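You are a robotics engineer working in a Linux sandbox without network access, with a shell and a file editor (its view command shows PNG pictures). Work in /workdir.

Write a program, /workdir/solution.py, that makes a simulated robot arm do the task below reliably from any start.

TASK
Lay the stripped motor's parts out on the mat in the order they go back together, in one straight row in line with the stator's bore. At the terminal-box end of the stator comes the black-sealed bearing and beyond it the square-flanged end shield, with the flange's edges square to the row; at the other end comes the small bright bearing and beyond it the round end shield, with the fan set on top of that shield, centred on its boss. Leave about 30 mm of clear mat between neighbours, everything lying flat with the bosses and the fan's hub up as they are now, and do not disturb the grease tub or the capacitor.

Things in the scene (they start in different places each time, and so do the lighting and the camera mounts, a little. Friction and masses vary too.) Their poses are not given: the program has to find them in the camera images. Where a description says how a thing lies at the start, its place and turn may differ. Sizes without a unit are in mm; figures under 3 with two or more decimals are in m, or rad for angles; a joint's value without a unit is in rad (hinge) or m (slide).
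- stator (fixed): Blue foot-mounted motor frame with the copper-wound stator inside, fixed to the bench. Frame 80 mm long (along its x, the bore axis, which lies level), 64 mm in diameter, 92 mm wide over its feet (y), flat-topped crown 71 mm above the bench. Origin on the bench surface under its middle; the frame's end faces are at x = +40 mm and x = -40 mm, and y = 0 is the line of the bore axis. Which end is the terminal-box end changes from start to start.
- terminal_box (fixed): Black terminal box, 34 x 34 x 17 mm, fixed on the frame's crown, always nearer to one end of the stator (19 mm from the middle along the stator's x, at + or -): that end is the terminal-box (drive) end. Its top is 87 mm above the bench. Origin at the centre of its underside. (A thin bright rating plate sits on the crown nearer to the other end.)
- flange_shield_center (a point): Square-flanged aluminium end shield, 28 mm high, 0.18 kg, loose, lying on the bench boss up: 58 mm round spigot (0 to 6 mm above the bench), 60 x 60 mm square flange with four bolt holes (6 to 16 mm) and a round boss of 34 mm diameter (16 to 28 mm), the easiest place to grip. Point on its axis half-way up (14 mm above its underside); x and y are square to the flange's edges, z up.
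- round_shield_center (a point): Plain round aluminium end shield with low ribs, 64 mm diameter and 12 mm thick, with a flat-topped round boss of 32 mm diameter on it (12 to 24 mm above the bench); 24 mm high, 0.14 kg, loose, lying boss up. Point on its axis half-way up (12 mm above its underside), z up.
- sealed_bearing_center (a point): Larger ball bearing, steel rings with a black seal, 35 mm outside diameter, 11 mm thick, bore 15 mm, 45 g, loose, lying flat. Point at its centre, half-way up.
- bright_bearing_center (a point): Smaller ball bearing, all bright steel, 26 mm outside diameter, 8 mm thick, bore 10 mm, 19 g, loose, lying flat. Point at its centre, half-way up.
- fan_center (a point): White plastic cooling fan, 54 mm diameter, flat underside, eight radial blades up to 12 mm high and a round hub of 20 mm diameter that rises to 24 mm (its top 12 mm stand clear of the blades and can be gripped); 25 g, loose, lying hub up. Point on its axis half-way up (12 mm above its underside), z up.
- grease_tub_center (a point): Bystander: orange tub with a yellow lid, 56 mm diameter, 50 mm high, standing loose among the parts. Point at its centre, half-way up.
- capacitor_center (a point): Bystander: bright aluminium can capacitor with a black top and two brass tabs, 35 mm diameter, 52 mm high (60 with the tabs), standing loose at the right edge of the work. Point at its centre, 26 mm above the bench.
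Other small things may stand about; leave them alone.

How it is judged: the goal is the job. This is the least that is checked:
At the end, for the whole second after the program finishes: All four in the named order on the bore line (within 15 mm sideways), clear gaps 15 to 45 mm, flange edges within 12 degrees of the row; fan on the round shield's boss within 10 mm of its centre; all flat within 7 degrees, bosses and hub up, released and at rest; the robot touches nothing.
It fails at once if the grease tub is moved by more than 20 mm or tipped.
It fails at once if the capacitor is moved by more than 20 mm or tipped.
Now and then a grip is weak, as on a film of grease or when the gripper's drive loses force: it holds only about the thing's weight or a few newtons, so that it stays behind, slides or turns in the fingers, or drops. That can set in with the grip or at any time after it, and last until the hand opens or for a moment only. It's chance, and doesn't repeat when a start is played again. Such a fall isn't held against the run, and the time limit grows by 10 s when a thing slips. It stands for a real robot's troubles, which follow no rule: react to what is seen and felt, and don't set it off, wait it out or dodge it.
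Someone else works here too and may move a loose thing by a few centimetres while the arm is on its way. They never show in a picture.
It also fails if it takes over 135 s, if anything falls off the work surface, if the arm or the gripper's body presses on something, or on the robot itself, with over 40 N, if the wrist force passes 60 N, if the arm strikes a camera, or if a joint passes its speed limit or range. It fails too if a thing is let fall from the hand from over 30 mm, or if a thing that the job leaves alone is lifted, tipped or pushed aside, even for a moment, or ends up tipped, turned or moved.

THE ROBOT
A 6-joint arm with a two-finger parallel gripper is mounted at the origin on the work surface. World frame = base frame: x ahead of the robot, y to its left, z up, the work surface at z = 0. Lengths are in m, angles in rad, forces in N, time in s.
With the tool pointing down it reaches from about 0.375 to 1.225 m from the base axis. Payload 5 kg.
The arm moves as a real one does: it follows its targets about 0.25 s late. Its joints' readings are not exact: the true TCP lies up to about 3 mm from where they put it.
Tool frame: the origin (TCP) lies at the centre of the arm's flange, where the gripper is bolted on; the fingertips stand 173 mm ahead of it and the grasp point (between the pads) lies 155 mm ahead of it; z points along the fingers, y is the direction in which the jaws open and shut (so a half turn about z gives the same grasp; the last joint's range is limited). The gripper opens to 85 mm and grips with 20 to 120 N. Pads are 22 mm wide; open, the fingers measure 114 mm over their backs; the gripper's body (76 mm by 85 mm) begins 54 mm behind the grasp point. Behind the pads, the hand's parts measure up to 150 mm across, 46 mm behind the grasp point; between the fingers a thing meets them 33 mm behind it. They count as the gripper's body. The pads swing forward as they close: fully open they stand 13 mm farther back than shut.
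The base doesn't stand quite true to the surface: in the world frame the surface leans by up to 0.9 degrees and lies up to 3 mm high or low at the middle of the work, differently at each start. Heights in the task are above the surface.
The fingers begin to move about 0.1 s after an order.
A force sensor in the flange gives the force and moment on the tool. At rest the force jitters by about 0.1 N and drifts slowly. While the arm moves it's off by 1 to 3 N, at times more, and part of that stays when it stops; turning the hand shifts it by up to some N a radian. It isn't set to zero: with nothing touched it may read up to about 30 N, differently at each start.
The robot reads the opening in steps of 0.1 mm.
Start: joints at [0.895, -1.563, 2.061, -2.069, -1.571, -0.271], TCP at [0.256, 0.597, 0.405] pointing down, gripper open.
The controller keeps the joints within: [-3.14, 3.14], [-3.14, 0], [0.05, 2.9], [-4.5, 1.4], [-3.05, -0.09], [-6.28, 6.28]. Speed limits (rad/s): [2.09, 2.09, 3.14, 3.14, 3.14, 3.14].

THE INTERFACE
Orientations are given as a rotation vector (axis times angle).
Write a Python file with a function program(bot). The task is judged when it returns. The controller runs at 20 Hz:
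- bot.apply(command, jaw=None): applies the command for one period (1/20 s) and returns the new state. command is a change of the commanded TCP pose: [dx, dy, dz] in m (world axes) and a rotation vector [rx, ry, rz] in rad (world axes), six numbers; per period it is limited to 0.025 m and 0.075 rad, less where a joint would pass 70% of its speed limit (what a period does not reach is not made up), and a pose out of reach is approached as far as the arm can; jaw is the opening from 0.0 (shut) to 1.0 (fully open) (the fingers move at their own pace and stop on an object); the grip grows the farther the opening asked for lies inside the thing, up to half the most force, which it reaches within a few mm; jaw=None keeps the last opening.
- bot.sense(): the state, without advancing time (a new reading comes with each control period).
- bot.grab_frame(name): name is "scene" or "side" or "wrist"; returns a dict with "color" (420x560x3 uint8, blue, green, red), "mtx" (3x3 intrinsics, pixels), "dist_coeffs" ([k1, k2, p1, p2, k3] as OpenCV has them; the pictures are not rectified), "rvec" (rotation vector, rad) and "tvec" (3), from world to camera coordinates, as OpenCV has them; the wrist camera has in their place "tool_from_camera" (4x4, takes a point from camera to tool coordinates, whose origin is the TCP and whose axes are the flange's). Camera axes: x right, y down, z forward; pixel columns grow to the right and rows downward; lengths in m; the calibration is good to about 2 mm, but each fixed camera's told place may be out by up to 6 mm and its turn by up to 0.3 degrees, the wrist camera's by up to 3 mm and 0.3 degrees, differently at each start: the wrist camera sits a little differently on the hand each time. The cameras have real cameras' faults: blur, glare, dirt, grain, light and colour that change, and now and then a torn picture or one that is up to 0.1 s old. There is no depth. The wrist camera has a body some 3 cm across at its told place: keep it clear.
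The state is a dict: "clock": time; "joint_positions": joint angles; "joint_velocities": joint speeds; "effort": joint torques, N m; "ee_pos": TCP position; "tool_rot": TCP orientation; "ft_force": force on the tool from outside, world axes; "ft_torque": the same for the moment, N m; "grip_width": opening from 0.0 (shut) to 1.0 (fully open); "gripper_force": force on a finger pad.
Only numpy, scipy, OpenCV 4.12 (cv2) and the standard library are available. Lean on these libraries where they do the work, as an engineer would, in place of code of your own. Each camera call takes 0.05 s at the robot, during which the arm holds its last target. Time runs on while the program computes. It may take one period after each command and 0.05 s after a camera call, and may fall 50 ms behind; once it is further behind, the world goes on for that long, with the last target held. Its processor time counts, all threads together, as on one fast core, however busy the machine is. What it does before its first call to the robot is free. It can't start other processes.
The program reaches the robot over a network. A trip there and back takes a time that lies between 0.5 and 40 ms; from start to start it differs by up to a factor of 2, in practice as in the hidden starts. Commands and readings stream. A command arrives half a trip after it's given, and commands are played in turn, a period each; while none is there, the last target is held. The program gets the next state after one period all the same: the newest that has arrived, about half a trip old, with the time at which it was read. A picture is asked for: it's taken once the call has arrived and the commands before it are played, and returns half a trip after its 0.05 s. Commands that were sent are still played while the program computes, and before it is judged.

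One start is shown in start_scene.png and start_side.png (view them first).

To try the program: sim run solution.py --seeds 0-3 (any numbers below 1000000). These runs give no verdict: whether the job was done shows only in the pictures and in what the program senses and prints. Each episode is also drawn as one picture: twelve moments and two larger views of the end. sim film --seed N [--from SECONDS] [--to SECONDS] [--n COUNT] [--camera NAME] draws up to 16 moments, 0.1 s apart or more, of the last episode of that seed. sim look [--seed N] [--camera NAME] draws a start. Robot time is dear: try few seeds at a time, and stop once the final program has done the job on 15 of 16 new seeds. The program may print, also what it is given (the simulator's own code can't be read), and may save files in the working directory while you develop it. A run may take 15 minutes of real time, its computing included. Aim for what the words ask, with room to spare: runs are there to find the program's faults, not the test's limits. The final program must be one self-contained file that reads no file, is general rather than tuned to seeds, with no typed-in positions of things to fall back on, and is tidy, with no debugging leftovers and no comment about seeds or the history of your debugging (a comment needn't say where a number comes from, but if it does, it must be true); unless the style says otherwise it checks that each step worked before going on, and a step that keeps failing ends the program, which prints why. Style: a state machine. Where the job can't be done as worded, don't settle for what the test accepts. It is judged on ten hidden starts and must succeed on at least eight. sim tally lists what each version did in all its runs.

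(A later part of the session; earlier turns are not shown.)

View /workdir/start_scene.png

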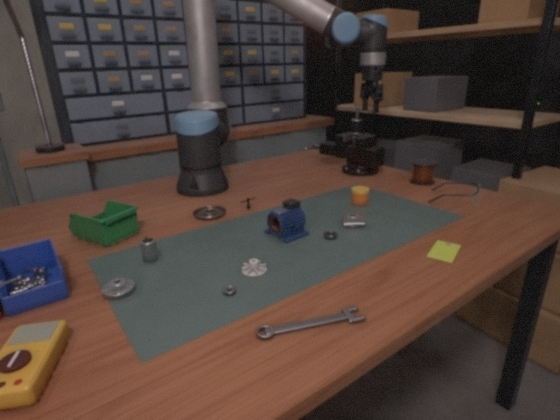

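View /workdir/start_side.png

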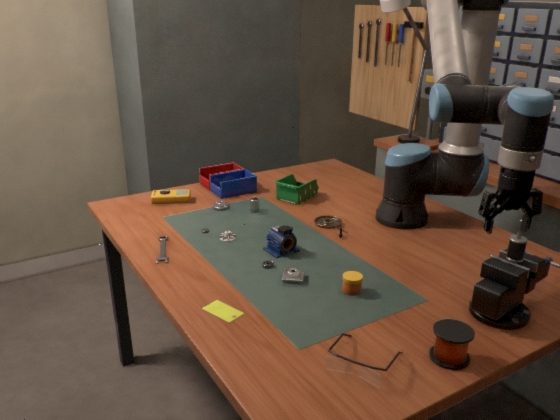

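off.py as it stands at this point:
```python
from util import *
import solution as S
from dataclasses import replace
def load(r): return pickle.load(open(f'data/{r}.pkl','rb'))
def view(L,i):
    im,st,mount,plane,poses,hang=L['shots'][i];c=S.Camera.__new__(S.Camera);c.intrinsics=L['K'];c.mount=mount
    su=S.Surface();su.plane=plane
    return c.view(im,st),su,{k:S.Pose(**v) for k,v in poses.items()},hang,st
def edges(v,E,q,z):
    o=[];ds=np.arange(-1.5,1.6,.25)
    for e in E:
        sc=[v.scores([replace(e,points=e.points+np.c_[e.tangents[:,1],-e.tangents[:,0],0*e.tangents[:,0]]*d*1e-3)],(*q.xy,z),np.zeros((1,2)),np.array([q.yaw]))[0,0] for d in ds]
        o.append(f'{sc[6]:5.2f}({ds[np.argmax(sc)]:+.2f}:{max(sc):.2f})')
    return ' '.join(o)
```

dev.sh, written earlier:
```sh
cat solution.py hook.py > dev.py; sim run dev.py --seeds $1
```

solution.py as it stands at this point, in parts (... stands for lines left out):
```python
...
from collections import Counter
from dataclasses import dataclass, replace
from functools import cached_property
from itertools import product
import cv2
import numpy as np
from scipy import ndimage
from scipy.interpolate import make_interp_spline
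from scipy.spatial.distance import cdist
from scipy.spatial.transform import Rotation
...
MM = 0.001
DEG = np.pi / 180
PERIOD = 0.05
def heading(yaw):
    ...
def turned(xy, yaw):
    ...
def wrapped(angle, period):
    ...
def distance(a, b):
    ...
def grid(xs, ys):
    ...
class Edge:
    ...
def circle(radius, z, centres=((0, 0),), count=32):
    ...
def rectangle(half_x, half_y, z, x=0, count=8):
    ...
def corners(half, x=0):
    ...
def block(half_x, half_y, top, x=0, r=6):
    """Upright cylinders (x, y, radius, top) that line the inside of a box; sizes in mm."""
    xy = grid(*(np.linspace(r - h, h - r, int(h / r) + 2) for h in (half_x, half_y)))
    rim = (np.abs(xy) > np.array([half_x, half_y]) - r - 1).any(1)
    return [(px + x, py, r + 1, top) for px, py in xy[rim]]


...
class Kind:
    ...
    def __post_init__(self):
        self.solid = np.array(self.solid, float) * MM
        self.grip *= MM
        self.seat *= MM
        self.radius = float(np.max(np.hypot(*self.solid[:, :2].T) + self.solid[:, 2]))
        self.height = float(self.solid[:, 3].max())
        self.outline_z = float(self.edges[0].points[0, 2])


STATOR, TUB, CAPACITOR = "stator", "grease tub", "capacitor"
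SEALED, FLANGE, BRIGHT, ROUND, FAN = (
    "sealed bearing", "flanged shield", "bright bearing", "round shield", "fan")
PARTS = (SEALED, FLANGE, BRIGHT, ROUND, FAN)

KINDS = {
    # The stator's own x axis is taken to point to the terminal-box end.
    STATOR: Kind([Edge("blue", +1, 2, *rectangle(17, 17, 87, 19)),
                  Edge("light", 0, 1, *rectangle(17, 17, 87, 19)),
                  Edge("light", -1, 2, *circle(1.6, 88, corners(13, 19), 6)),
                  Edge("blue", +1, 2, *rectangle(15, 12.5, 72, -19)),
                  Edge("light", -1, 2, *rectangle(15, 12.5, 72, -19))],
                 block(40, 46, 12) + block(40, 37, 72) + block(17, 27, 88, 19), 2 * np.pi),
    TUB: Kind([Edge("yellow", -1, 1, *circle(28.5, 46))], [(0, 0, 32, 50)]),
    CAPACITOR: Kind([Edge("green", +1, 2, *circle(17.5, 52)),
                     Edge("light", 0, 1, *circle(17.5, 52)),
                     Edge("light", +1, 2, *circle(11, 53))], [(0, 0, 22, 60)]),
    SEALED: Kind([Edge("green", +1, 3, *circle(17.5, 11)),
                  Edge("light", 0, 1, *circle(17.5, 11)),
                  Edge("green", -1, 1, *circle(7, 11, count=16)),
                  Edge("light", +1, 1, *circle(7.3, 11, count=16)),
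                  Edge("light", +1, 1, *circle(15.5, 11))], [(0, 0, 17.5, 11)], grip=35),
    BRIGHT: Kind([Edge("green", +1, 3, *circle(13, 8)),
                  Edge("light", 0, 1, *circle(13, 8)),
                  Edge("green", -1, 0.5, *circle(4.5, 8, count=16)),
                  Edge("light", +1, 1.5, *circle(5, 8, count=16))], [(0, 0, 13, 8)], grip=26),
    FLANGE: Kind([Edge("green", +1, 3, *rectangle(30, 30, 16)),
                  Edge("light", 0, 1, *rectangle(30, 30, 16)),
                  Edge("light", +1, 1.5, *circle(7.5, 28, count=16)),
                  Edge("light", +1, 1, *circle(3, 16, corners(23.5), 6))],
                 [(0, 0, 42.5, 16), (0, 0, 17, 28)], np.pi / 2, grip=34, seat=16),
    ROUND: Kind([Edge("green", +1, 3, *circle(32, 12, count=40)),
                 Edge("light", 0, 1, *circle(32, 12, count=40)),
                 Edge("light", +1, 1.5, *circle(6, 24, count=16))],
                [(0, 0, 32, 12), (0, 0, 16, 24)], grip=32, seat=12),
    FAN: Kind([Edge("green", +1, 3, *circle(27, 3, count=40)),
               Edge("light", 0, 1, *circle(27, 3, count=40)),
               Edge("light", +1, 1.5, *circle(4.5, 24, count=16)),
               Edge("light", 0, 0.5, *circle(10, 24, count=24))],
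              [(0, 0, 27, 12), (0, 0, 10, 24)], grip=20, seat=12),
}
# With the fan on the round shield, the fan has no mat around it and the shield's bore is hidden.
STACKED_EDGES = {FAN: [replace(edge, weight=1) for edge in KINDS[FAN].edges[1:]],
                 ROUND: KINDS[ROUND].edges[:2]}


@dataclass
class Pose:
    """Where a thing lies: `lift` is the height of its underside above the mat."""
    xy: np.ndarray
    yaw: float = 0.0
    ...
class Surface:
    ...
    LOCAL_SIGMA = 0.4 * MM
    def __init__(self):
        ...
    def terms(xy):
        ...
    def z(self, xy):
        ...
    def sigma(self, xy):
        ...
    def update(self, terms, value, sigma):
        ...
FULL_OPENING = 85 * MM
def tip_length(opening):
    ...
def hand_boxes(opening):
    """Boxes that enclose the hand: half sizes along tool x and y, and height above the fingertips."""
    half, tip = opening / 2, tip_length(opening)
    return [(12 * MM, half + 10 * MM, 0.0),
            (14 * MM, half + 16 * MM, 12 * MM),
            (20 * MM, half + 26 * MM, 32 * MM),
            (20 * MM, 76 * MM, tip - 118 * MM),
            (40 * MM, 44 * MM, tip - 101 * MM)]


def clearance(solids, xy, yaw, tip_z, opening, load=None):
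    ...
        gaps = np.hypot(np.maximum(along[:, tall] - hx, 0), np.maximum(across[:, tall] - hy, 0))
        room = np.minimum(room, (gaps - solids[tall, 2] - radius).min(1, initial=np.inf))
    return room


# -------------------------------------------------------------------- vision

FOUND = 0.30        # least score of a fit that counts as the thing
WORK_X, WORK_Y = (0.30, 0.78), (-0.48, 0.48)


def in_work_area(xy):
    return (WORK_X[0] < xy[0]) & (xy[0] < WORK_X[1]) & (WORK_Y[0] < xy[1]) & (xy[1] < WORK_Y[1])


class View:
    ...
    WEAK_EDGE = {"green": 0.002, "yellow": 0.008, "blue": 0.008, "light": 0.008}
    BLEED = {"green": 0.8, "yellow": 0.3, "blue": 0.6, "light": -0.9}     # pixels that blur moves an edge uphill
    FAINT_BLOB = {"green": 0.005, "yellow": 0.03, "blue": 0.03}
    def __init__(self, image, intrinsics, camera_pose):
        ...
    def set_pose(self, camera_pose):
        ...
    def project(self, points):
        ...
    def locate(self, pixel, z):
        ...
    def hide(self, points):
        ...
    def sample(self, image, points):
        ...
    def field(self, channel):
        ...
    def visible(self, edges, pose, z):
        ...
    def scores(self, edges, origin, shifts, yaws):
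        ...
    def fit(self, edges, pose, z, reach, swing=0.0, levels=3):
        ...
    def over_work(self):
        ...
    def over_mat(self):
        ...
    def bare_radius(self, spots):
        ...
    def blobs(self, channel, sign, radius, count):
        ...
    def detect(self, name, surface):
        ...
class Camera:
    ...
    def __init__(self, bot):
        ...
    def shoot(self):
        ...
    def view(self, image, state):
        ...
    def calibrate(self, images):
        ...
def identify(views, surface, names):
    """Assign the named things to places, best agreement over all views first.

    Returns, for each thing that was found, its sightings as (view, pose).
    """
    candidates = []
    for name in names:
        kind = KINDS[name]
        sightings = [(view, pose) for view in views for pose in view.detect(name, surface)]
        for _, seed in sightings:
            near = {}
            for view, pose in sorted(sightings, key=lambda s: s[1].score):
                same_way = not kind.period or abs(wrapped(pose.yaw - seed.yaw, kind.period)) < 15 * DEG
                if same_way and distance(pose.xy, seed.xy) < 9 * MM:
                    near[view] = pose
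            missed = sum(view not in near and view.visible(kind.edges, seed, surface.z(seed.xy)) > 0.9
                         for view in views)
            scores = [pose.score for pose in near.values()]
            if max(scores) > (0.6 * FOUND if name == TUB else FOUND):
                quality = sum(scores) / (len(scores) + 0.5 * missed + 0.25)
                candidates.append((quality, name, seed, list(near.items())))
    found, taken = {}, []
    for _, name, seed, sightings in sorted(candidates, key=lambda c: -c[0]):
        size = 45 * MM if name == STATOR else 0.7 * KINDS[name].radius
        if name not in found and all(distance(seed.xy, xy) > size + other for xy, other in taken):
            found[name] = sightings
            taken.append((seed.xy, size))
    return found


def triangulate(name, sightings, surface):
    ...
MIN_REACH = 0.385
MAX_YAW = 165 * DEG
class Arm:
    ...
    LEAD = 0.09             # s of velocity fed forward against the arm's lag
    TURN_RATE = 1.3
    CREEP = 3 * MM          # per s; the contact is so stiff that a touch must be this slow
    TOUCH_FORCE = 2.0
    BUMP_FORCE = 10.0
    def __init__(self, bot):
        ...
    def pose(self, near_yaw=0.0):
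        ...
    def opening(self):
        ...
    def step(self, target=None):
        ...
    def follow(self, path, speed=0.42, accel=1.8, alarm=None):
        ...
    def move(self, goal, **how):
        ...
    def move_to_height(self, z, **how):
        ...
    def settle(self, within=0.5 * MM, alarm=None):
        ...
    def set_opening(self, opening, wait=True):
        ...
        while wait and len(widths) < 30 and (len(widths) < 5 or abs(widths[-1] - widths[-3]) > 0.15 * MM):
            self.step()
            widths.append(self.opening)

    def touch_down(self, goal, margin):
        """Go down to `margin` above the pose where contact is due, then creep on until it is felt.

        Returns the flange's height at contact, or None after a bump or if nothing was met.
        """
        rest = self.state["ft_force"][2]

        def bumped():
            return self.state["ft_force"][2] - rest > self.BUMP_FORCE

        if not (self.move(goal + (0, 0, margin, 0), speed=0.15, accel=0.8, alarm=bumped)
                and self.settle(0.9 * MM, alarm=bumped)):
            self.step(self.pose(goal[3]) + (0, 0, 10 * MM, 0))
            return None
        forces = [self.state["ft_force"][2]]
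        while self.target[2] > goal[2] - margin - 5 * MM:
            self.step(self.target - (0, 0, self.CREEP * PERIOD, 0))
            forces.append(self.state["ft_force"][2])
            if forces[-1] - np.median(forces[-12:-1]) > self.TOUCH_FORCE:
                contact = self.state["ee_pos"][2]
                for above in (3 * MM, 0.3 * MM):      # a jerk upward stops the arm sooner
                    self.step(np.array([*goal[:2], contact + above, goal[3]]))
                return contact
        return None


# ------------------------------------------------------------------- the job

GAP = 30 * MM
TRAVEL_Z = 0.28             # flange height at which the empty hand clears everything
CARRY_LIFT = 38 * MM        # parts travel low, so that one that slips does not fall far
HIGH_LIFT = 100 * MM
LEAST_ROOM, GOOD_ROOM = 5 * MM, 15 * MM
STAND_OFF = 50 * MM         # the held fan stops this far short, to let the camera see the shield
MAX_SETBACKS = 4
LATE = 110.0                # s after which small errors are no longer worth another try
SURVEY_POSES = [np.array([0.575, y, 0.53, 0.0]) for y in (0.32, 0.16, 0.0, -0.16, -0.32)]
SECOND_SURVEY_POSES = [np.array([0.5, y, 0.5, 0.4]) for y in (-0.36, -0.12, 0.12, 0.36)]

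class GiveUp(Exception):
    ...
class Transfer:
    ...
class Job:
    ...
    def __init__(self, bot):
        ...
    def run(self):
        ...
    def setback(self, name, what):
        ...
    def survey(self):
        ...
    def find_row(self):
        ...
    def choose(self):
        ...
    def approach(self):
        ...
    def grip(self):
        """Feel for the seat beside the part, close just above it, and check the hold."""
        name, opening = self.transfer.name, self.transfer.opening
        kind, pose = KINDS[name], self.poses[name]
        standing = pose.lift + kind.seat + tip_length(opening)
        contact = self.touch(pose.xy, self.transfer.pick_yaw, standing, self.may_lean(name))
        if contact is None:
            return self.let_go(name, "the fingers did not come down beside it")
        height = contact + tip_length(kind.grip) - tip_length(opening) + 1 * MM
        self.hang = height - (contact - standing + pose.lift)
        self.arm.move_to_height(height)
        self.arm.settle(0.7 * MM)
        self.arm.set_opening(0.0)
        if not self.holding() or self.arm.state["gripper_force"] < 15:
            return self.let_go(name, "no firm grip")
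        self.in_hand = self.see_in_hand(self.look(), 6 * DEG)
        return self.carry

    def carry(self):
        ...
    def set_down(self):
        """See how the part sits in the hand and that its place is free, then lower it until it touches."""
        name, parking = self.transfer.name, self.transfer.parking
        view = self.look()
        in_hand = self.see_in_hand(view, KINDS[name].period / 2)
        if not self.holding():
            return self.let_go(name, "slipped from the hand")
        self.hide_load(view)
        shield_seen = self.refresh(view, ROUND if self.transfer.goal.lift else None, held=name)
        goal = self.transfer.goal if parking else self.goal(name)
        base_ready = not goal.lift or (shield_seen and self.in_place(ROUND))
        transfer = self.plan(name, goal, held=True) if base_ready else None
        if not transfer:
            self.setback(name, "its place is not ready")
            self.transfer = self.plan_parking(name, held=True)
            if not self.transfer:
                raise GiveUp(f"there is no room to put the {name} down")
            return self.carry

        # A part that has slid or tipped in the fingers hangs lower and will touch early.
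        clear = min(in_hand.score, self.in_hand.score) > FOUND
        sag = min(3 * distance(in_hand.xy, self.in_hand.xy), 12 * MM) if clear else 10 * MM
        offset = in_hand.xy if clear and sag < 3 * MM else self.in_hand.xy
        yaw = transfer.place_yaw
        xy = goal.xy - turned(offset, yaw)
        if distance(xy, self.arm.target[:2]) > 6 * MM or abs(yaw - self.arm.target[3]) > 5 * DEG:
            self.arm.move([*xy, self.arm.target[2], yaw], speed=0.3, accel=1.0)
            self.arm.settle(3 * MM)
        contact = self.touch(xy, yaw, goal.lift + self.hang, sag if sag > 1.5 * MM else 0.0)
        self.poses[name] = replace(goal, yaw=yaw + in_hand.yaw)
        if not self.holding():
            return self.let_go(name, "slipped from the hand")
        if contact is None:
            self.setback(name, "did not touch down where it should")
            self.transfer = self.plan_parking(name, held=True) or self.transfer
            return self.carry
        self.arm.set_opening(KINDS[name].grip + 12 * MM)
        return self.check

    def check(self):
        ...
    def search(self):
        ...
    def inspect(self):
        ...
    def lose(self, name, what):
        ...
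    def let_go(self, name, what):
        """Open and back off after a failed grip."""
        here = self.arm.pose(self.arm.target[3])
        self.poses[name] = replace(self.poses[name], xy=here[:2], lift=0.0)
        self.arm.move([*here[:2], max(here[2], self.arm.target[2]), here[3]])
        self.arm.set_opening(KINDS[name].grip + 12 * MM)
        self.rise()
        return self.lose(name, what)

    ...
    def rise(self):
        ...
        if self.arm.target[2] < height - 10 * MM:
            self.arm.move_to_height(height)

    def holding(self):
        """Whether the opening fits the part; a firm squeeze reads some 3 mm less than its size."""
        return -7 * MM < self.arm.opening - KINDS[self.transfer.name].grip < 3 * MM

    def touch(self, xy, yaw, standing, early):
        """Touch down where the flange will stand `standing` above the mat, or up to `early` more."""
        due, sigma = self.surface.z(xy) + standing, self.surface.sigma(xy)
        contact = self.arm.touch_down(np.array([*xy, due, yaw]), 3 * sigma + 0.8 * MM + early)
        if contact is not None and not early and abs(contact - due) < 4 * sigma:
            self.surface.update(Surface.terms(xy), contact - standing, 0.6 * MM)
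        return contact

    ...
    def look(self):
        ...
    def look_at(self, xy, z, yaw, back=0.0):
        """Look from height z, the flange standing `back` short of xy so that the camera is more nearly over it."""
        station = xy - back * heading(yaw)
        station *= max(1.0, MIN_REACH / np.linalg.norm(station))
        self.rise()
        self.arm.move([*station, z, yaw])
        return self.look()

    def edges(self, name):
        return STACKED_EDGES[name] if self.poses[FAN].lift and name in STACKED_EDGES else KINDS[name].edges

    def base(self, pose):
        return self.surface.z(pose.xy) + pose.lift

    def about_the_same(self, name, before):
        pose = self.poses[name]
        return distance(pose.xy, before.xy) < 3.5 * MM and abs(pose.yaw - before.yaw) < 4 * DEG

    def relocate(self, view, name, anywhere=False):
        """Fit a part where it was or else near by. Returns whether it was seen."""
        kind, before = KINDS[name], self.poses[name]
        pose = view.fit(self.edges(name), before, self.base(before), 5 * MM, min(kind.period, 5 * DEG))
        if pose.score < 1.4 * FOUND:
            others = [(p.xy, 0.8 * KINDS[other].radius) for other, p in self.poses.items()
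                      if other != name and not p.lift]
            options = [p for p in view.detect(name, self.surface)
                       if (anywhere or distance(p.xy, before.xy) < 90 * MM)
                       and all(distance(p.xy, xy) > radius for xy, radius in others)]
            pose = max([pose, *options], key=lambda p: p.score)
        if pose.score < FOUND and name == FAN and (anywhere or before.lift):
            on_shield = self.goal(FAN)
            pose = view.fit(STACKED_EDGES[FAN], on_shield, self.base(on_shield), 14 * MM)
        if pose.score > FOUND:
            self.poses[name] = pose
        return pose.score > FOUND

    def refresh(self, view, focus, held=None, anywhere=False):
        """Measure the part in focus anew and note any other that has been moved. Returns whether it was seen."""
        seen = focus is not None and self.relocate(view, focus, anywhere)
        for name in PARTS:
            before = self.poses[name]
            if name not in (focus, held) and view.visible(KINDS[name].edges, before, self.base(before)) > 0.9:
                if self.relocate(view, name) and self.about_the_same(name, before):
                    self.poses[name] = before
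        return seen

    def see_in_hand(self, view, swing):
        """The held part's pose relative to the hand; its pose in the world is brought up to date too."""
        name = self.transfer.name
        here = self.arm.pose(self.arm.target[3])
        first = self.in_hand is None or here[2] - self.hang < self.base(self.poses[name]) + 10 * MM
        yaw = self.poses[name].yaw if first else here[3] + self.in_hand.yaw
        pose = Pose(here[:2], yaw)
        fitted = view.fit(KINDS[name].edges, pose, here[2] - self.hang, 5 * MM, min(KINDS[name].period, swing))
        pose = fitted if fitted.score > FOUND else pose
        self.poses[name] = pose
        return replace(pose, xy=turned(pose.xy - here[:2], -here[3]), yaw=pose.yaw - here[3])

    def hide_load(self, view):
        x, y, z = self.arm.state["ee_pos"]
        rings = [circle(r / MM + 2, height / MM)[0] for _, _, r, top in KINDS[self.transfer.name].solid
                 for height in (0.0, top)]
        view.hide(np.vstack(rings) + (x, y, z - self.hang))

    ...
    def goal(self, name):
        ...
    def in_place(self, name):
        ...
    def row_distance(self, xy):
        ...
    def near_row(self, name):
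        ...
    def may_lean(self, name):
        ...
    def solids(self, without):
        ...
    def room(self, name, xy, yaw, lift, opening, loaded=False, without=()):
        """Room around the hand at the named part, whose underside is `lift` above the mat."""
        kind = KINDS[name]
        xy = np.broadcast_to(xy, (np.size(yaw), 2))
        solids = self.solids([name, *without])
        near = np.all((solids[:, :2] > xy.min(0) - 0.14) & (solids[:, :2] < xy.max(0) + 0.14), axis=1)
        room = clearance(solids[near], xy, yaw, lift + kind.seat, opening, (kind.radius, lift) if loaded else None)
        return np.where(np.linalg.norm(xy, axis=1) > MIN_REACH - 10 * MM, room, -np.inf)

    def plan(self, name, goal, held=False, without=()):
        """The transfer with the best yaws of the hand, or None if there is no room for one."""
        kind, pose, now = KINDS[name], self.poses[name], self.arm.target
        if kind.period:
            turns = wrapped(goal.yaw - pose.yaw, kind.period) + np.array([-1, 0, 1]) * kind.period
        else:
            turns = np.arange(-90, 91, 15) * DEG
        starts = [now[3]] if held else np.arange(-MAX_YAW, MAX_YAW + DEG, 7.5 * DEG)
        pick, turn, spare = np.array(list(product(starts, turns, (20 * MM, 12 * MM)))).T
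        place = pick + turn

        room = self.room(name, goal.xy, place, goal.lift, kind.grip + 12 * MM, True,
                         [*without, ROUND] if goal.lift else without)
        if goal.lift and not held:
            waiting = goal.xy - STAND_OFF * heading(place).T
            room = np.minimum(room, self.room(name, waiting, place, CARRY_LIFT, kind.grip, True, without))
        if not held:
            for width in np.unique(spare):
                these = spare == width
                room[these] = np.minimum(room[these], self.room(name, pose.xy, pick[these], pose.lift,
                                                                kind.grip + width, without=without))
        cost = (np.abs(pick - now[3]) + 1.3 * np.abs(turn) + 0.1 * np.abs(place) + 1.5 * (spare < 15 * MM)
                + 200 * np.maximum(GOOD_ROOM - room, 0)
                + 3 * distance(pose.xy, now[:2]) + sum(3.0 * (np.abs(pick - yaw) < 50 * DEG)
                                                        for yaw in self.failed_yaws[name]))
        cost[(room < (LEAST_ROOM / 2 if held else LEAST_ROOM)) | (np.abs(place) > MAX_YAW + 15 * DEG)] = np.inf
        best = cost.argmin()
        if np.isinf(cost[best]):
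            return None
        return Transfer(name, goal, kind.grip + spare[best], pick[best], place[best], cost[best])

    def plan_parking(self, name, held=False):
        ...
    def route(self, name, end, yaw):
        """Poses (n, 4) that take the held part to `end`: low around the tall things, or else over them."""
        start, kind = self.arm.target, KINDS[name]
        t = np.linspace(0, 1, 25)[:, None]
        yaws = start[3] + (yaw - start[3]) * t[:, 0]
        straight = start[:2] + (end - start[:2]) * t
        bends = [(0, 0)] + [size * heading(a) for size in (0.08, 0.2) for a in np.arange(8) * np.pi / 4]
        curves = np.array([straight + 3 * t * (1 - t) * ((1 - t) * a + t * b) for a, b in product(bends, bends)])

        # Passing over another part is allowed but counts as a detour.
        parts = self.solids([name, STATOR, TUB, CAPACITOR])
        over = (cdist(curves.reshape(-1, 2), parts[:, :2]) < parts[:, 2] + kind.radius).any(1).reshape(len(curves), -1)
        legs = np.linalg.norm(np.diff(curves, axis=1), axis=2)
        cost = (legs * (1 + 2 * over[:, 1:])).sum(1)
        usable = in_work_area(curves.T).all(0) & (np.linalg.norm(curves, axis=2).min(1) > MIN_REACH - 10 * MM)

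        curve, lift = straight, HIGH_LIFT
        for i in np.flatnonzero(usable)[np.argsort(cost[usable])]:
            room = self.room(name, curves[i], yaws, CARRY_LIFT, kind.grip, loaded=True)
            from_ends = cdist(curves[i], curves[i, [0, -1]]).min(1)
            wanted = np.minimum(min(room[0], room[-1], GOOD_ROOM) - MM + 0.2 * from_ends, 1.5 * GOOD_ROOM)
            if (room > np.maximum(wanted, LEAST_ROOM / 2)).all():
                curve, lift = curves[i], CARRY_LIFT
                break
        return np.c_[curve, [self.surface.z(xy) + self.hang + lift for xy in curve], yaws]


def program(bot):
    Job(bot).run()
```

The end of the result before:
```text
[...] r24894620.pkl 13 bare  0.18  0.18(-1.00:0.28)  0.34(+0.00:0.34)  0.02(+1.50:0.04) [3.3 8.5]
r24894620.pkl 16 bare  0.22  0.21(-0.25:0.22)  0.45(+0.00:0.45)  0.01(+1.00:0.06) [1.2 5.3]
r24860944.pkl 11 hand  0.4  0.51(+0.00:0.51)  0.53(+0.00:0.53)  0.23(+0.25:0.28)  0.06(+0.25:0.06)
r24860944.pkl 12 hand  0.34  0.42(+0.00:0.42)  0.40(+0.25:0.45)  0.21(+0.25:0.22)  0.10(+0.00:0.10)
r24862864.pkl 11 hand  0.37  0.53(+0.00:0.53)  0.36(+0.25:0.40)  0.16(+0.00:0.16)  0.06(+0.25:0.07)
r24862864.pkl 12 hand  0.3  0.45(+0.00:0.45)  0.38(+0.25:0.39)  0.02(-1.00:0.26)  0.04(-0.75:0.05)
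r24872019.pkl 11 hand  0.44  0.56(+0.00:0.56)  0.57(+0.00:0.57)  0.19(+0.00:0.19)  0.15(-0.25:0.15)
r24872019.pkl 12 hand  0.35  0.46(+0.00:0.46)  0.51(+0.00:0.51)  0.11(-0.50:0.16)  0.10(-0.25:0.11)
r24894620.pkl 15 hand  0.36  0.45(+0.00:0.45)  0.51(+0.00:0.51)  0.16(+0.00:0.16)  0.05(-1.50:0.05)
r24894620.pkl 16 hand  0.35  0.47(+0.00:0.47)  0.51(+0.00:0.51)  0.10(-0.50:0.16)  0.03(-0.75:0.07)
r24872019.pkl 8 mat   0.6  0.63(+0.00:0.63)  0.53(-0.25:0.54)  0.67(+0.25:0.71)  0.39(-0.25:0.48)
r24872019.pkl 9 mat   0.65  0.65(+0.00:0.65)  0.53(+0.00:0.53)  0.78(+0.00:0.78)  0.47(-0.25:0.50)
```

```bash
cd /workdir; python3 - <<'E'
s=open('solution.py').read()
def rep(a,b):
    global s
    assert s.count(a)==1,(s.count(a),a)
    s=s.replace(a,b)
rep("r + 1, top) for px","r, top) for px")
rep("block(40, 46, 12) + block(40, 37, 72) + block(17, 27, 88, 19)","block(40, 46, 12) + block(40, 37, 62) + block(40, 20, 71) + block(17, 27, 87, 19)")
rep("(40 * MM, 44 * MM, tip - 101 * MM)","(38 * MM, 43 * MM, tip - 101 * MM)")
rep("LEAST_ROOM, GOOD_ROOM = 5 * MM,","LEAST_ROOM, GOOD_ROOM = 4 * MM,")
rep("np.arange(-MAX_YAW, MAX_YAW + DEG, 7.5 * DEG)","np.arange(-MAX_YAW, MAX_YAW, 7.5 * DEG) + self.poses[STATOR].yaw % (7.5 * DEG)")
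rep("        starts = [now[3]] if held else np.arange(-MAX_YAW, MAX_YAW, 7.5 * DEG) + self.poses[STATOR].yaw % (7.5 * DEG)\n",
"        step = 7.5 * DEG\n        starts = [now[3]] if held else np.arange(-MAX_YAW, MAX_YAW, step) + self.poses[STATOR].yaw % step\n")
rep('''                 ROUND: KINDS[ROUND].edges[:2]}
''','''                 ROUND: KINDS[ROUND].edges[:2]}
BARE_BOSS_EDGES = [KINDS[ROUND].edges[2], Edge("light", 0, 1, *circle(16, 24))]
''')
rep('''FOUND = 0.30        # least score of a fit that counts as the thing
''','''FOUND = 0.30        # least score of a fit that counts as the thing
GLIMPSED = 0.17     # the same where it is half hidden, or white on white, and its place is known
''')
rep("(0.6 * FOUND if name == TUB else FOUND)","(GLIMPSED if name == TUB else FOUND)")
a=s.index("    def edges(self, name)");b=s.index("    def base(self")
s=s[:a]+s[b:]
a=s.index("    def relocate(");b=s.index("    def refresh(")
s=s[:a]+'''    def find_on_mat(self, view, name, anywhere):
        """The part's pose where it was or else near by, or None."""
        kind, before = KINDS[name], self.poses[name]
        options = []
        if not before.lift:
            edges = STACKED_EDGES[name] if name == ROUND and self.poses[FAN].lift else kind.edges
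            options.append(view.fit(edges, before, self.base(before), 5 * MM, min(kind.period, 5 * DEG)))
        if not options or options[0].score < 1.4 * FOUND:
            others = [(pose.xy, 0.8 * KINDS[other].radius) for other, pose in self.poses.items()
                      if other != name and not pose.lift]
            options += [pose for pose in view.detect(name, self.surface)
                        if (anywhere or distance(pose.xy, before.xy) < 90 * MM)
                        and all(distance(pose.xy, xy) > radius for xy, radius in others)]
        return max((pose for pose in options if pose.score > FOUND), key=lambda pose: pose.score, default=None)

    def find_on_shield(self, view):
        """The fan's pose on the round shield, or None if the picture fits a bare boss better."""
        shield, on_top = self.poses[ROUND], self.goal(FAN)
        if view.visible(STACKED_EDGES[FAN], on_top, self.base(on_top)) < 0.7:
            return None
        fan = view.fit(STACKED_EDGES[FAN], on_top, self.base(on_top), 13 * MM)
        boss = view.fit(BARE_BOSS_EDGES, shield, self.base(shield), 2 * MM)
        return fan if fan.score > max(GLIMPSED, boss.score) else None

    def relocate(self, view, name, anywhere=False):
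        """Bring a part's pose up to date. Returns whether it was seen."""
        pose = self.find_on_shield(view) if self.poses[name].lift else None
        pose = pose or self.find_on_mat(view, name, anywhere)
        if not pose and name == FAN and anywhere:
            pose = self.find_on_shield(view)
        if pose:
            self.poses[name] = pose
        return pose is not None

'''+s[b:]
a=s.index("    def see_in_hand(");b=s.index("    def hide_load(")
s=s[:a]+'''    def see_in_hand(self, view, yaw, swing):
        """The held part's pose in the hand, given its expected yaw there; updates its pose in the world too."""
        name = self.transfer.name
        here = self.arm.pose(self.arm.target[3])
        pose = Pose(here[:2], here[3] + yaw)
        fitted = view.fit(KINDS[name].edges, pose, here[2] - self.hang, 6 * MM, min(KINDS[name].period, swing))
        pose = self.poses[name] = fitted if fitted.score > GLIMPSED else pose
        return replace(pose, xy=turned(pose.xy - here[:2], -here[3]), yaw=pose.yaw - here[3])

'''+s[b:]
rep("self.see_in_hand(self.look(), 6 * DEG)","self.see_in_hand(self.look(), pose.yaw - self.transfer.pick_yaw, 6 * DEG)")
rep("self.see_in_hand(view, KINDS[name].period / 2)","self.see_in_hand(view, self.in_hand.yaw, KINDS[name].period / 2)")
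a=s.index("        # A part that has slid");b=s.index("        self.arm.set_opening(KINDS[name].grip + 12 * MM)\n        return self.check")
s=s[:a]+'''        sag = self.sag(in_hand)
        yaw = transfer.place_yaw
        xy = goal.xy - turned((self.in_hand if sag else in_hand).xy, yaw)
        if distance(xy, self.arm.target[:2]) > 6 * MM or abs(yaw - self.arm.target[3]) > 5 * DEG:
            if sag:
                self.arm.move_to_height(self.arm.target[2] + sag)
            self.arm.move([*xy, self.arm.target[2], yaw], speed=0.3, accel=1.0)
            self.arm.settle(3 * MM)
        contact = self.touch(xy, yaw, goal.lift + self.hang, sag)
        if not self.holding():
            return self.let_go(name, "slipped from the hand")
        if contact is None:
            self.setback(name, "did not touch down as it should")
            return self.carry
        self.poses[name] = replace(goal, yaw=yaw + in_hand.yaw)
'''+s[b:]
rep('''    def touch(self, xy''','''    def sag(self, in_hand):
        """How much lower the held part may hang because it has slid or tipped since it was gripped."""
        most = 8 * MM + 0.4 * KINDS[self.transfer.name].radius
        if not in_hand.score or in_hand.score < 0.65 * self.in_hand.score:
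            return most
        shift = distance(in_hand.xy, self.in_hand.xy)
        return min(3 * shift, most) if shift > 1 * MM else 0.0

    def touch(self, xy''')
rep('''        Returns the flange's height at contact, or None after a bump or if nothing was met.
        """
        rest = self.state["ft_force"][2]

        def bumped():
            return self.state["ft_force"][2] - rest > self.BUMP_FORCE
''','''        Returns the flange's height at contact; None if nothing was met, or if there
        was a bump or the grip wavered on the way down.
        """
        rest, squeeze = self.state["ft_force"][2], self.state["gripper_force"]

        def upset():
            return (self.state["ft_force"][2] - rest > self.BUMP_FORCE
                    or abs(self.state["gripper_force"] - squeeze) > 20)
''')
s=s.replace("alarm=bumped","alarm=upset")
a=s.index("        bends = [(0, 0)]");b=s.index("def program")
s=s[:a]+'''        bends = [(0, 0)] + [size * heading(a) for size in (0.1, 0.25) for a in np.arange(8) * np.pi / 4]
        curves = np.array([straight + 3 * t * (1 - t) * ((1 - t) * a + t * b) for a, b in product(bends, bends)])
        reach = np.linalg.norm(curves, axis=2)
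        curves = curves[in_work_area(curves.T).all(0) & (reach.min(1) >= min(MIN_REACH, *reach[0, [0, -1]]))]

        # Passing over another part is allowed but counts as a detour.
        parts = self.solids([name, STATOR, TUB, CAPACITOR])
        over = (np.linalg.norm(curves[:, 1:, None] - parts[:, :2], axis=3) < parts[:, 2] + kind.radius).any(2)
        cost = (np.linalg.norm(np.diff(curves, axis=1), axis=2) * (1 + 2 * over)).sum(1)

        best, lift, best_room = straight, HIGH_LIFT, LEAST_ROOM
        for curve in curves[np.argsort(cost)]:
            # Near its ends a route cannot have more room than the ends have.
            room = self.room(name, curve, yaws, CARRY_LIFT, kind.grip, loaded=True)
            tight = (room < np.linspace(room[0], room[-1], len(room)).clip(None, GOOD_ROOM) - MM
                     ) | (cdist(curve, curve[[0, -1]]).min(1) > 60 * MM)
            least = room[tight].min(initial=np.inf)
            if least > best_room:
                best, lift, best_room = curve, CARRY_LIFT, least
            if least > GOOD_ROOM:
                break
        return np.c_[best, [self.surface.z(xy) + self.hang + lift for xy in best], yaws]


'''+s[b:]
rep('''            tight = (room < np.linspace(room[0], room[-1], len(room)).clip(None, GOOD_ROOM) - MM
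                     ) | (cdist(curve, curve[[0, -1]]).min(1) > 60 * MM)
            least = room[tight].min(initial=np.inf)
''','''            excused = (cdist(curve, curve[[0, -1]]) < 50 * MM) & (room[:, None] > room[[0, -1]] - MM)
            least = room[~excused.any(1)].min(initial=np.inf)
''')
rep("        return np.where(np.linalg.norm(xy, axis=1) > MIN_REACH - 10 * MM, room, -np.inf)","        return np.where(np.linalg.norm(xy, axis=1) > MIN_REACH - 20 * MM, room, -np.inf)")
open('solution.py','w').write(s)
E
cat > sum.sh <<'E'
for f in "$@"; do echo "--- $f"; grep -E 'TOUCH|INHAND|route|approach|False|plane' data/$f.txt; done
E
mkdir -p old; mv data/r* old; sh dev.sh 0-3
```

```text
seed 0: ran (77.48 s, 2.23 s of it while the program computed)
  peaks (forces smoothed over 0.04 s; joint_speed as a share of its limit): {'wrist_N': 14.33, 'joint_speed': 0.35}
  printed:
    Done: the parts are laid out.
    final {'sealed': [0.9, -0.5], 'flanged': [0.1, -0.4], 'bright': [0.5, -0.4], 'round': [0.5, -0.3], 'fan': [1.4, 0.0]} flange -0.1
    log data/r25218693
seed 1: ran (80.04 s, 2.52 s of it while the program computed)
  peaks (forces smoothed over 0.04 s; joint_speed as a share of its limit): {'wrist_N': 11.93, 'joint_speed': 0.35}
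  printed:
    Done: the parts are laid out.
    final {'sealed': [0.9, 0.2], 'flanged': [0.5, -0.6], 'bright': [0.9, -0.0], 'round': [0.3, -0.1], 'fan': [0.9, -0.2]} flange 0.3
    log data/r25224763
seed 2: ran (81.13 s, 2.53 s of it while the program computed)
  peaks (forces smoothed over 0.04 s; joint_speed as a share of its limit): {'wrist_N': 13.03, 'joint_speed': 0.47}; upsets: ['sealed_bearing was moved 19 mm at 12.9 s']
  printed:
    55.5 s: sealed bearing: it or a neighbour is not where it was
    Done: the parts are laid out.
    final {'sealed': [0.5, 0.6], 'flanged': [0.5, -0.2], 'bright': [0.5, 0.6], 'round': [0.1, 0.1], 'fan': [0.5, 0.6]} flange 0.3
    log data/r25217451
seed 3: ran (85.0 s, 2.43 s of it while the program computed)
  peaks (forces smoothed over 0.04 s; joint_speed as a share of its limit): {'wrist_N': 11.0, 'joint_speed': 0.4}; upsets: ['sealed_bearing was moved 25 mm at 34.5 s']
  printed:
    20.1 s: round shield: slipped from the hand
    67.7 s: sealed bearing: it or a neighbour is not where it was
    Done: the parts are laid out.
    final {'sealed': [1.0, -0.9], 'flanged': [0.5, -0.1], 'bright': [1.0, -0.4], 'round': [0.9, -0.3], 'fan': [1.0, -0.1]} flange -0.6
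    log data/r25229290
seed 0 drawn, picture: /workdir/pics/film_15_0.png
seed 1 drawn, picture: /workdir/pics/film_15_1.png
seed 2 drawn, picture: /workdir/pics/film_15_2.png
seed 3 drawn, picture: /workdir/pics/film_15_3.png
4 run
```

View /workdir/pics/film_15_2.png

```bash
cd /workdir; sh sum.sh r25218693 r25224763 r25217451 r25229290
cat > fin.py <<'E'
from off import *
# last wrist picture of each run, rectified in the stator's frame, with the nominal layout drawn over it
o=[]
for r in sys.argv[1:]:
    L=load(r);i=max(k for k,s in enumerate(L['shots']) if s[1]['ee_pos'][2]>.44);v,su,P,_,_=view(L,i);st=S.Pose(**L['poses']['stator'])
    a,b=np.meshgrid(np.arange(-225,225,.5),np.arange(-55,55,.5));xy=S.turned(np.stack([a,-b],-1)*1e-3,st.yaw)+st.xy
    z=su.plane[0]+su.plane[1]*(xy[...,0]-.55)+su.plane[2]*xy[...,1]+.012
    im=cv2.remap(v.image,np.float32(v.project(np.dstack([xy,z]))),None,cv2.INTER_CUBIC)
    for x in (40,70,105,135,195,-40,-70,-96,-126,-190): cv2.line(im,(2*x+450,170),(2*x+450,220),(0,0,255));cv2.line(im,(2*x+450,0),(2*x+450,50),(0,0,255))
    im[110,::4]=(0,0,255);cv2.putText(im,r,(3,15),0,.5,(0,255,255));o.append(im)
o+=[0*o[0]]*(len(o)%2);cv2.imwrite('m.png',np.vstack([np.hstack(o[k:k+2]) for k in range(0,len(o),2)]))
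E
python3 fin.py r25218693 r25224763 r25217451 r25229290
```

View /workdir/m.png

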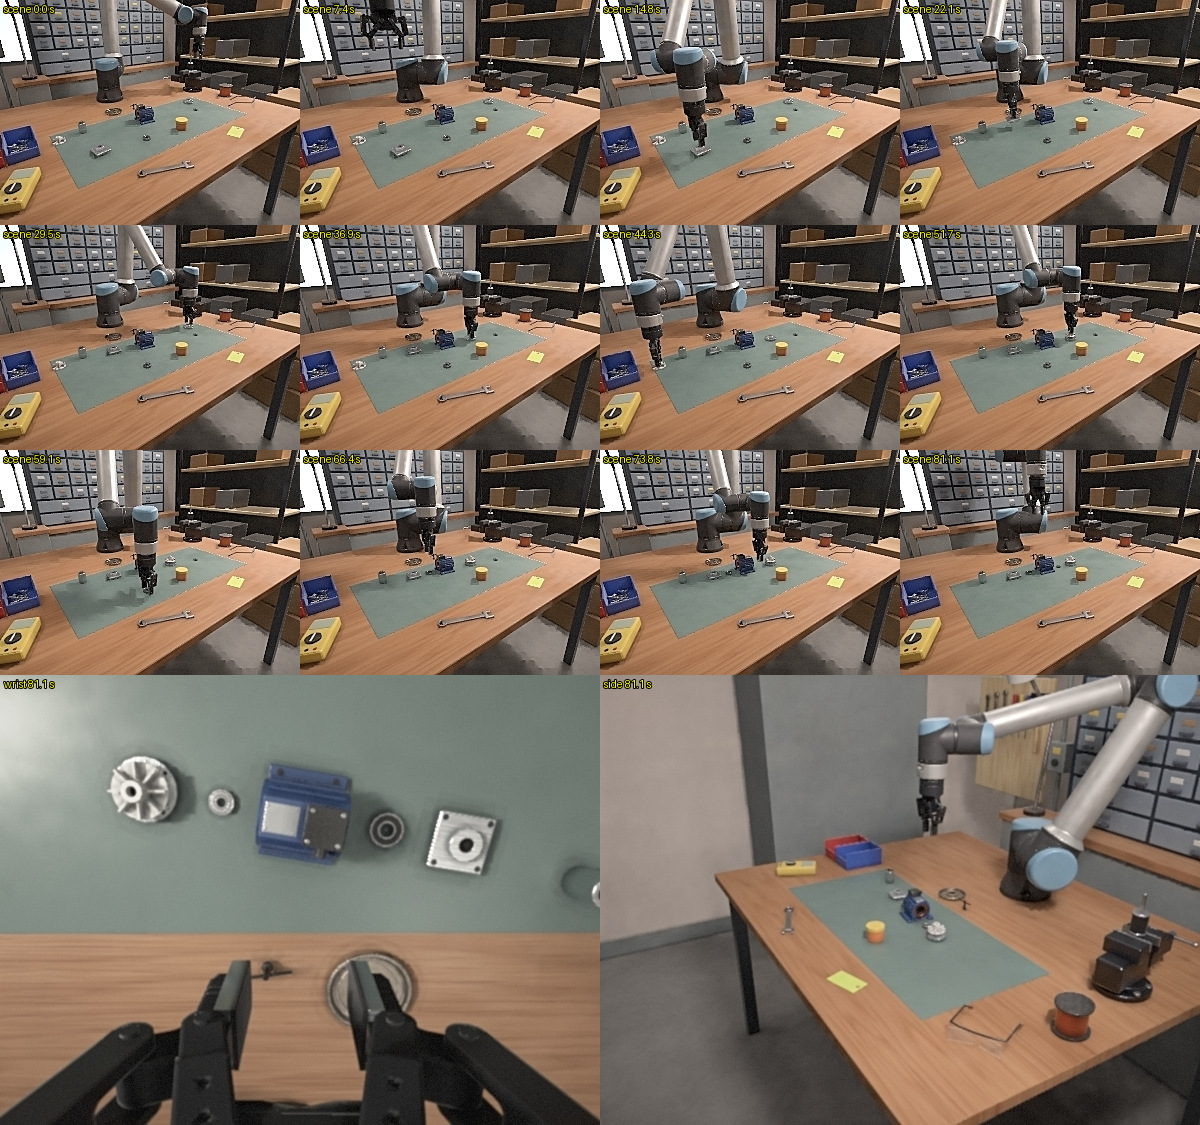

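```text
--- r25218693
12.5 plane [0.5, 1.8, 7.7] mount [3.7, -0.5, 1.0]
12.6 == approach round shield  88 88 52.0
18.6    TOUCH round shield [492.0, -262.0] err 0.6 sig 2.5 early 0.0
19.6    INHAND round shield [0.3, -0.1] -87.5 0.56 w 29.1 F 58.6
19.6    route len 572.4 direct 522.7 lift 36.9
23.6    INHAND round shield [0.5, -0.1] -87.5 0.5 w 29.0 F 59.3
27.2    TOUCH round shield [636.7, 239.8] err 0.5 sig 2.5 early 0.0
28.7 == approach fan  88 88 40.0
33.0    TOUCH fan [537.2, -86.6] err -0.1 sig 0.6 early 0.0
33.9    INHAND fan [0.3, 0.2] -87.5 0.35 w 16.8 F 58.5
34.0    route len 383.6 direct 292.9 lift 38.4
37.0    INHAND fan [1.0, -0.0] -87.5 0.3 w 16.8 F 58.6
39.6    TOUCH fan [636.3, 238.8] err -0.2 sig 0.7 early 0.0
41.0 == approach flanged shield  88 58 54.0
45.7    TOUCH flanged shield [682.4, -47.7] err -0.5 sig 1.1 early 0.0
46.7    INHAND flanged shield [-0.1, -0.1] -67.1 0.47 w 31.2 F 58.8
46.7    route len 106.0 direct 106.0 lift 38.5
48.8    INHAND flanged shield [-0.7, 0.2] -67.3 0.51 w 31.1 F 59.5
50.5    TOUCH flanged shield [581.4, -77.3] err 0.6 sig 0.5 early 0.0
51.9 == approach sealed bearing  80 80 55.0
56.2    TOUCH sealed bearing [525.4, 177.9] err -0.0 sig 0.7 early 0.0
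57.2    INHAND sealed bearing [0.4, -0.2] -80.0 0.61 w 32.1 F 58.7
57.2    route len 249.5 direct 192.2 lift 40.6
59.5    INHAND sealed bearing [0.5, -0.2] -80.0 0.55 w 32.0 F 59.5
61.2    TOUCH sealed bearing [594.0, -2.0] err 0.4 sig 0.5 early 0.0
62.7 == approach bright bearing  80 80 46.0
67.2    TOUCH bright bearing [565.4, 340.4] err -0.3 sig 0.7 early 0.0
68.2    INHAND bright bearing [0.0, -0.2] -80.0 0.62 w 22.3 F 58.5
68.2    route len 206.2 direct 183.5 lift 41.8
70.4    INHAND bright bearing [-0.1, -0.3] -80.0 0.58 w 22.3 F 58.8
72.2    TOUCH bright bearing [623.5, 166.6] err 0.1 sig 0.5 early 0.0
--- r25224763
12.8 plane [-2.1, -5.1, -2.4] mount [3.1, 2.6, 0.5]
12.8 == approach round shield  93 93 52.0
19.0    TOUCH round shield [645.4, 299.2] err -0.5 sig 2.6 early 0.0
20.0    INHAND round shield [0.1, -0.4] -93.2 0.46 w 29.0 F 58.9
20.0    route len 160.6 direct 160.6 lift 34.2
22.1    INHAND round shield [0.0, 0.1] -93.2 0.46 w 29.0 F 59.3
24.1    TOUCH round shield [491.5, 253.6] err 1.8 sig 1.2 early 0.0
25.6 == approach fan  93 93 40.0
31.5    TOUCH fan [577.9, -127.9] err -0.9 sig 1.8 early 0.0
32.6    INHAND fan [-0.2, 0.0] -93.2 0.4 w 16.8 F 58.5
32.6    route len 422.0 direct 341.5 lift 35.5
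35.8    INHAND fan [0.6, -0.2] -93.2 0.35 w 16.8 F 58.6
38.3    TOUCH fan [491.2, 252.8] err 0.0 sig 0.7 early 0.0
39.6 == approach flanged shield  93 76 54.0
43.6    TOUCH flanged shield [467.5, 381.9] err -0.3 sig 0.7 early 0.0
44.6    INHAND flanged shield [0.2, -0.5] -64.3 0.49 w 31.1 F 58.7
44.6    route len 568.6 direct 453.5 lift 36.7
48.5    INHAND flanged shield [0.4, -0.5] -64.7 0.54 w 31.1 F 59.5
50.3    TOUCH flanged shield [551.0, -63.9] err 0.6 sig 0.6 early 0.0
51.7 == approach sealed bearing  101 101 55.0
55.7    TOUCH sealed bearing [644.8, 7.8] err -0.2 sig 0.6 early 0.0
56.7    INHAND sealed bearing [0.1, -0.4] -100.7 0.61 w 32.0 F 58.9
56.7    route len 107.8 direct 107.8 lift 34.7
58.7    INHAND sealed bearing [0.4, 0.1] -100.7 0.61 w 32.0 F 59.5
60.4    TOUCH sealed bearing [537.3, 12.0] err 0.5 sig 0.5 early 0.0
61.9 == approach bright bearing  101 101 46.0
67.2    TOUCH bright bearing [480.3, -448.4] err -0.7 sig 0.9 early 0.0
68.2    INHAND bright bearing [0.0, -0.2] -100.7 0.38 w 22.2 F 58.5
68.2    route len 684.4 direct 628.9 lift 37.2
72.7    INHAND bright bearing [0.3, -0.3] -100.7 0.46 w 22.2 F 58.8
74.4    TOUCH bright bearing [505.2, 179.6] err 0.3 sig 0.5 early 0.0
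--- r25217451
12.4 plane [-1.5, 5.3, 7.7] mount [4.1, -0.1, -0.5]
12.4 == approach flanged shield  88 73 54.0
19.2    TOUCH flanged shield [602.9, -326.8] err -2.0 sig 2.6 early 0.0
20.1    INHAND flanged shield [-0.5, -0.0] -82.5 0.46 w 31.2 F 58.8
20.1    route len 220.6 direct 220.6 lift 32.4
22.4    INHAND flanged shield [-0.3, 0.4] -82.7 0.49 w 31.1 F 59.5
24.6    TOUCH flanged shield [434.0, -185.3] err 1.4 sig 1.3 early 0.0
26.1 == approach round shield  73 73 52.0
32.7    TOUCH round shield [413.6, 351.4] err -0.3 sig 2.2 early 0.0
33.6    INHAND round shield [0.1, 0.1] -73.1 0.47 w 29.1 F 58.6
33.6    route len 229.8 direct 229.8 lift 39.3
35.9    INHAND round shield [-0.2, 0.6] -73.1 0.38 w 29.0 F 59.3
37.7    TOUCH round shield [486.7, 133.4] err 0.6 sig 0.6 early 0.0
39.1 == approach fan  73 73 40.0
44.8    TOUCH fan [413.9, -434.8] err -0.8 sig 0.9 early 0.0
45.8    INHAND fan [-0.3, -0.0] -73.1 0.35 w 16.8 F 58.5
45.8    route len 594.3 direct 523.2 lift 31.0
49.8    INHAND fan [0.1, 0.4] -73.1 0.36 w 16.8 F 58.6
52.1    TOUCH fan [486.5, 132.9] err 0.0 sig 0.5 early 0.0
53.4       see round shield False [0.0, 0.0] 0.0 0.43
53.5 == approach sealed bearing  81 81 55.0
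55.7 == approach sealed bearing  81 81 55.0
59.8    TOUCH sealed bearing [648.7, -139.4] err -0.4 sig 0.7 early 0.0
60.8    INHAND sealed bearing [0.1, -0.1] -80.6 0.6 w 32.1 F 58.9
60.8    route len 204.8 direct 204.8 lift 34.6
63.0    INHAND sealed bearing [0.1, 0.4] -80.6 0.57 w 32.0 F 59.5
64.7    TOUCH sealed bearing [446.5, -109.1] err 0.6 sig 0.5 early 0.0
66.2 == approach bright bearing  81 81 46.0
70.8    TOUCH bright bearing [531.5, 287.8] err -0.3 sig 0.6 early 0.0
71.7    INHAND bright bearing [0.3, -0.1] -80.6 0.56 w 22.3 F 58.5
71.7    route len 281.7 direct 235.7 lift 39.0
74.3    INHAND bright bearing [-0.1, 0.2] -80.6 0.59 w 22.3 F 58.8
76.0    TOUCH bright bearing [474.1, 59.4] err 0.4 sig 0.5 early 0.0
--- r25229290
12.2 plane [-3.9, 12.0, 7.4] mount [1.5, 0.4, 2.0]
12.2 == approach round shield  92 92 52.0
17.3    TOUCH round shield [525.0, -242.1] err 1.4 sig 2.4 early 0.0
18.3    INHAND round shield [0.9, -0.3] -91.8 0.51 w 29.1 F 58.7
18.4    route len 371.3 direct 320.7 lift 33.3
21.3 == approach round shield  92 92 52.0
25.1    TOUCH round shield [525.2, -241.5] err 0.0 sig 0.7 early 0.0
26.0    INHAND round shield [-0.0, -0.6] -91.8 0.5 w 29.1 F 58.7
26.0    route len 370.7 direct 320.1 lift 33.4
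29.0    INHAND round shield [0.3, -0.5] -91.8 0.44 w 29.0 F 59.3
31.8    TOUCH round shield [545.8, 77.7] err -0.1 sig 1.4 early 0.0
33.4 == approach fan  84 84 40.0
37.5    TOUCH fan [581.2, 135.9] err -0.9 sig 0.8 early 0.0
38.5    INHAND fan [-0.0, -0.4] -84.3 0.43 w 16.8 F 58.5
38.5    route len 189.2 direct 115.8 lift 35.7
40.7    INHAND fan [0.6, -0.3] -84.3 0.32 w 16.8 F 58.6
43.1    TOUCH fan [545.6, 76.5] err -0.2 sig 0.6 early 0.0
44.6 == approach flanged shield  84 91 54.0
48.7    TOUCH flanged shield [619.7, -182.8] err 0.2 sig 0.8 early 0.0
49.7    INHAND flanged shield [0.3, -0.3] -89.0 0.51 w 31.2 F 58.8
49.7    route len 88.7 direct 88.7 lift 34.7
51.6    INHAND flanged shield [0.2, 0.1] -89.0 0.49 w 31.1 F 59.5
53.3    TOUCH flanged shield [556.5, -245.1] err 0.4 sig 0.5 early 0.0
54.8 == approach bright bearing  92 92 46.0
59.0    TOUCH bright bearing [694.8, -49.8] err 0.2 sig 0.8 early 0.0
59.9    INHAND bright bearing [0.5, -0.2] -91.8 0.55 w 22.3 F 58.6
59.9    route len 161.6 direct 155.5 lift 36.3
62.0    INHAND bright bearing [0.6, -0.1] -91.8 0.54 w 22.2 F 58.8
63.8    TOUCH bright bearing [548.5, 2.4] err 0.4 sig 0.5 early 0.0
65.3 == approach sealed bearing  92 92 55.0
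67.9 == approach sealed bearing  92 92 55.0
72.5    TOUCH sealed bearing [407.1, 400.9] err -0.4 sig 1.0 early 0.0
73.5    INHAND sealed bearing [0.2, -0.4] -91.8 0.64 w 32.0 F 58.7
73.5    route len 661.4 direct 586.9 lift 34.6
77.9    INHAND sealed bearing [0.3, -0.6] -91.8 0.59 w 32.0 F 59.5
79.6    TOUCH sealed bearing [553.4, -167.7] err 0.5 sig 0.5 early 0.0
```

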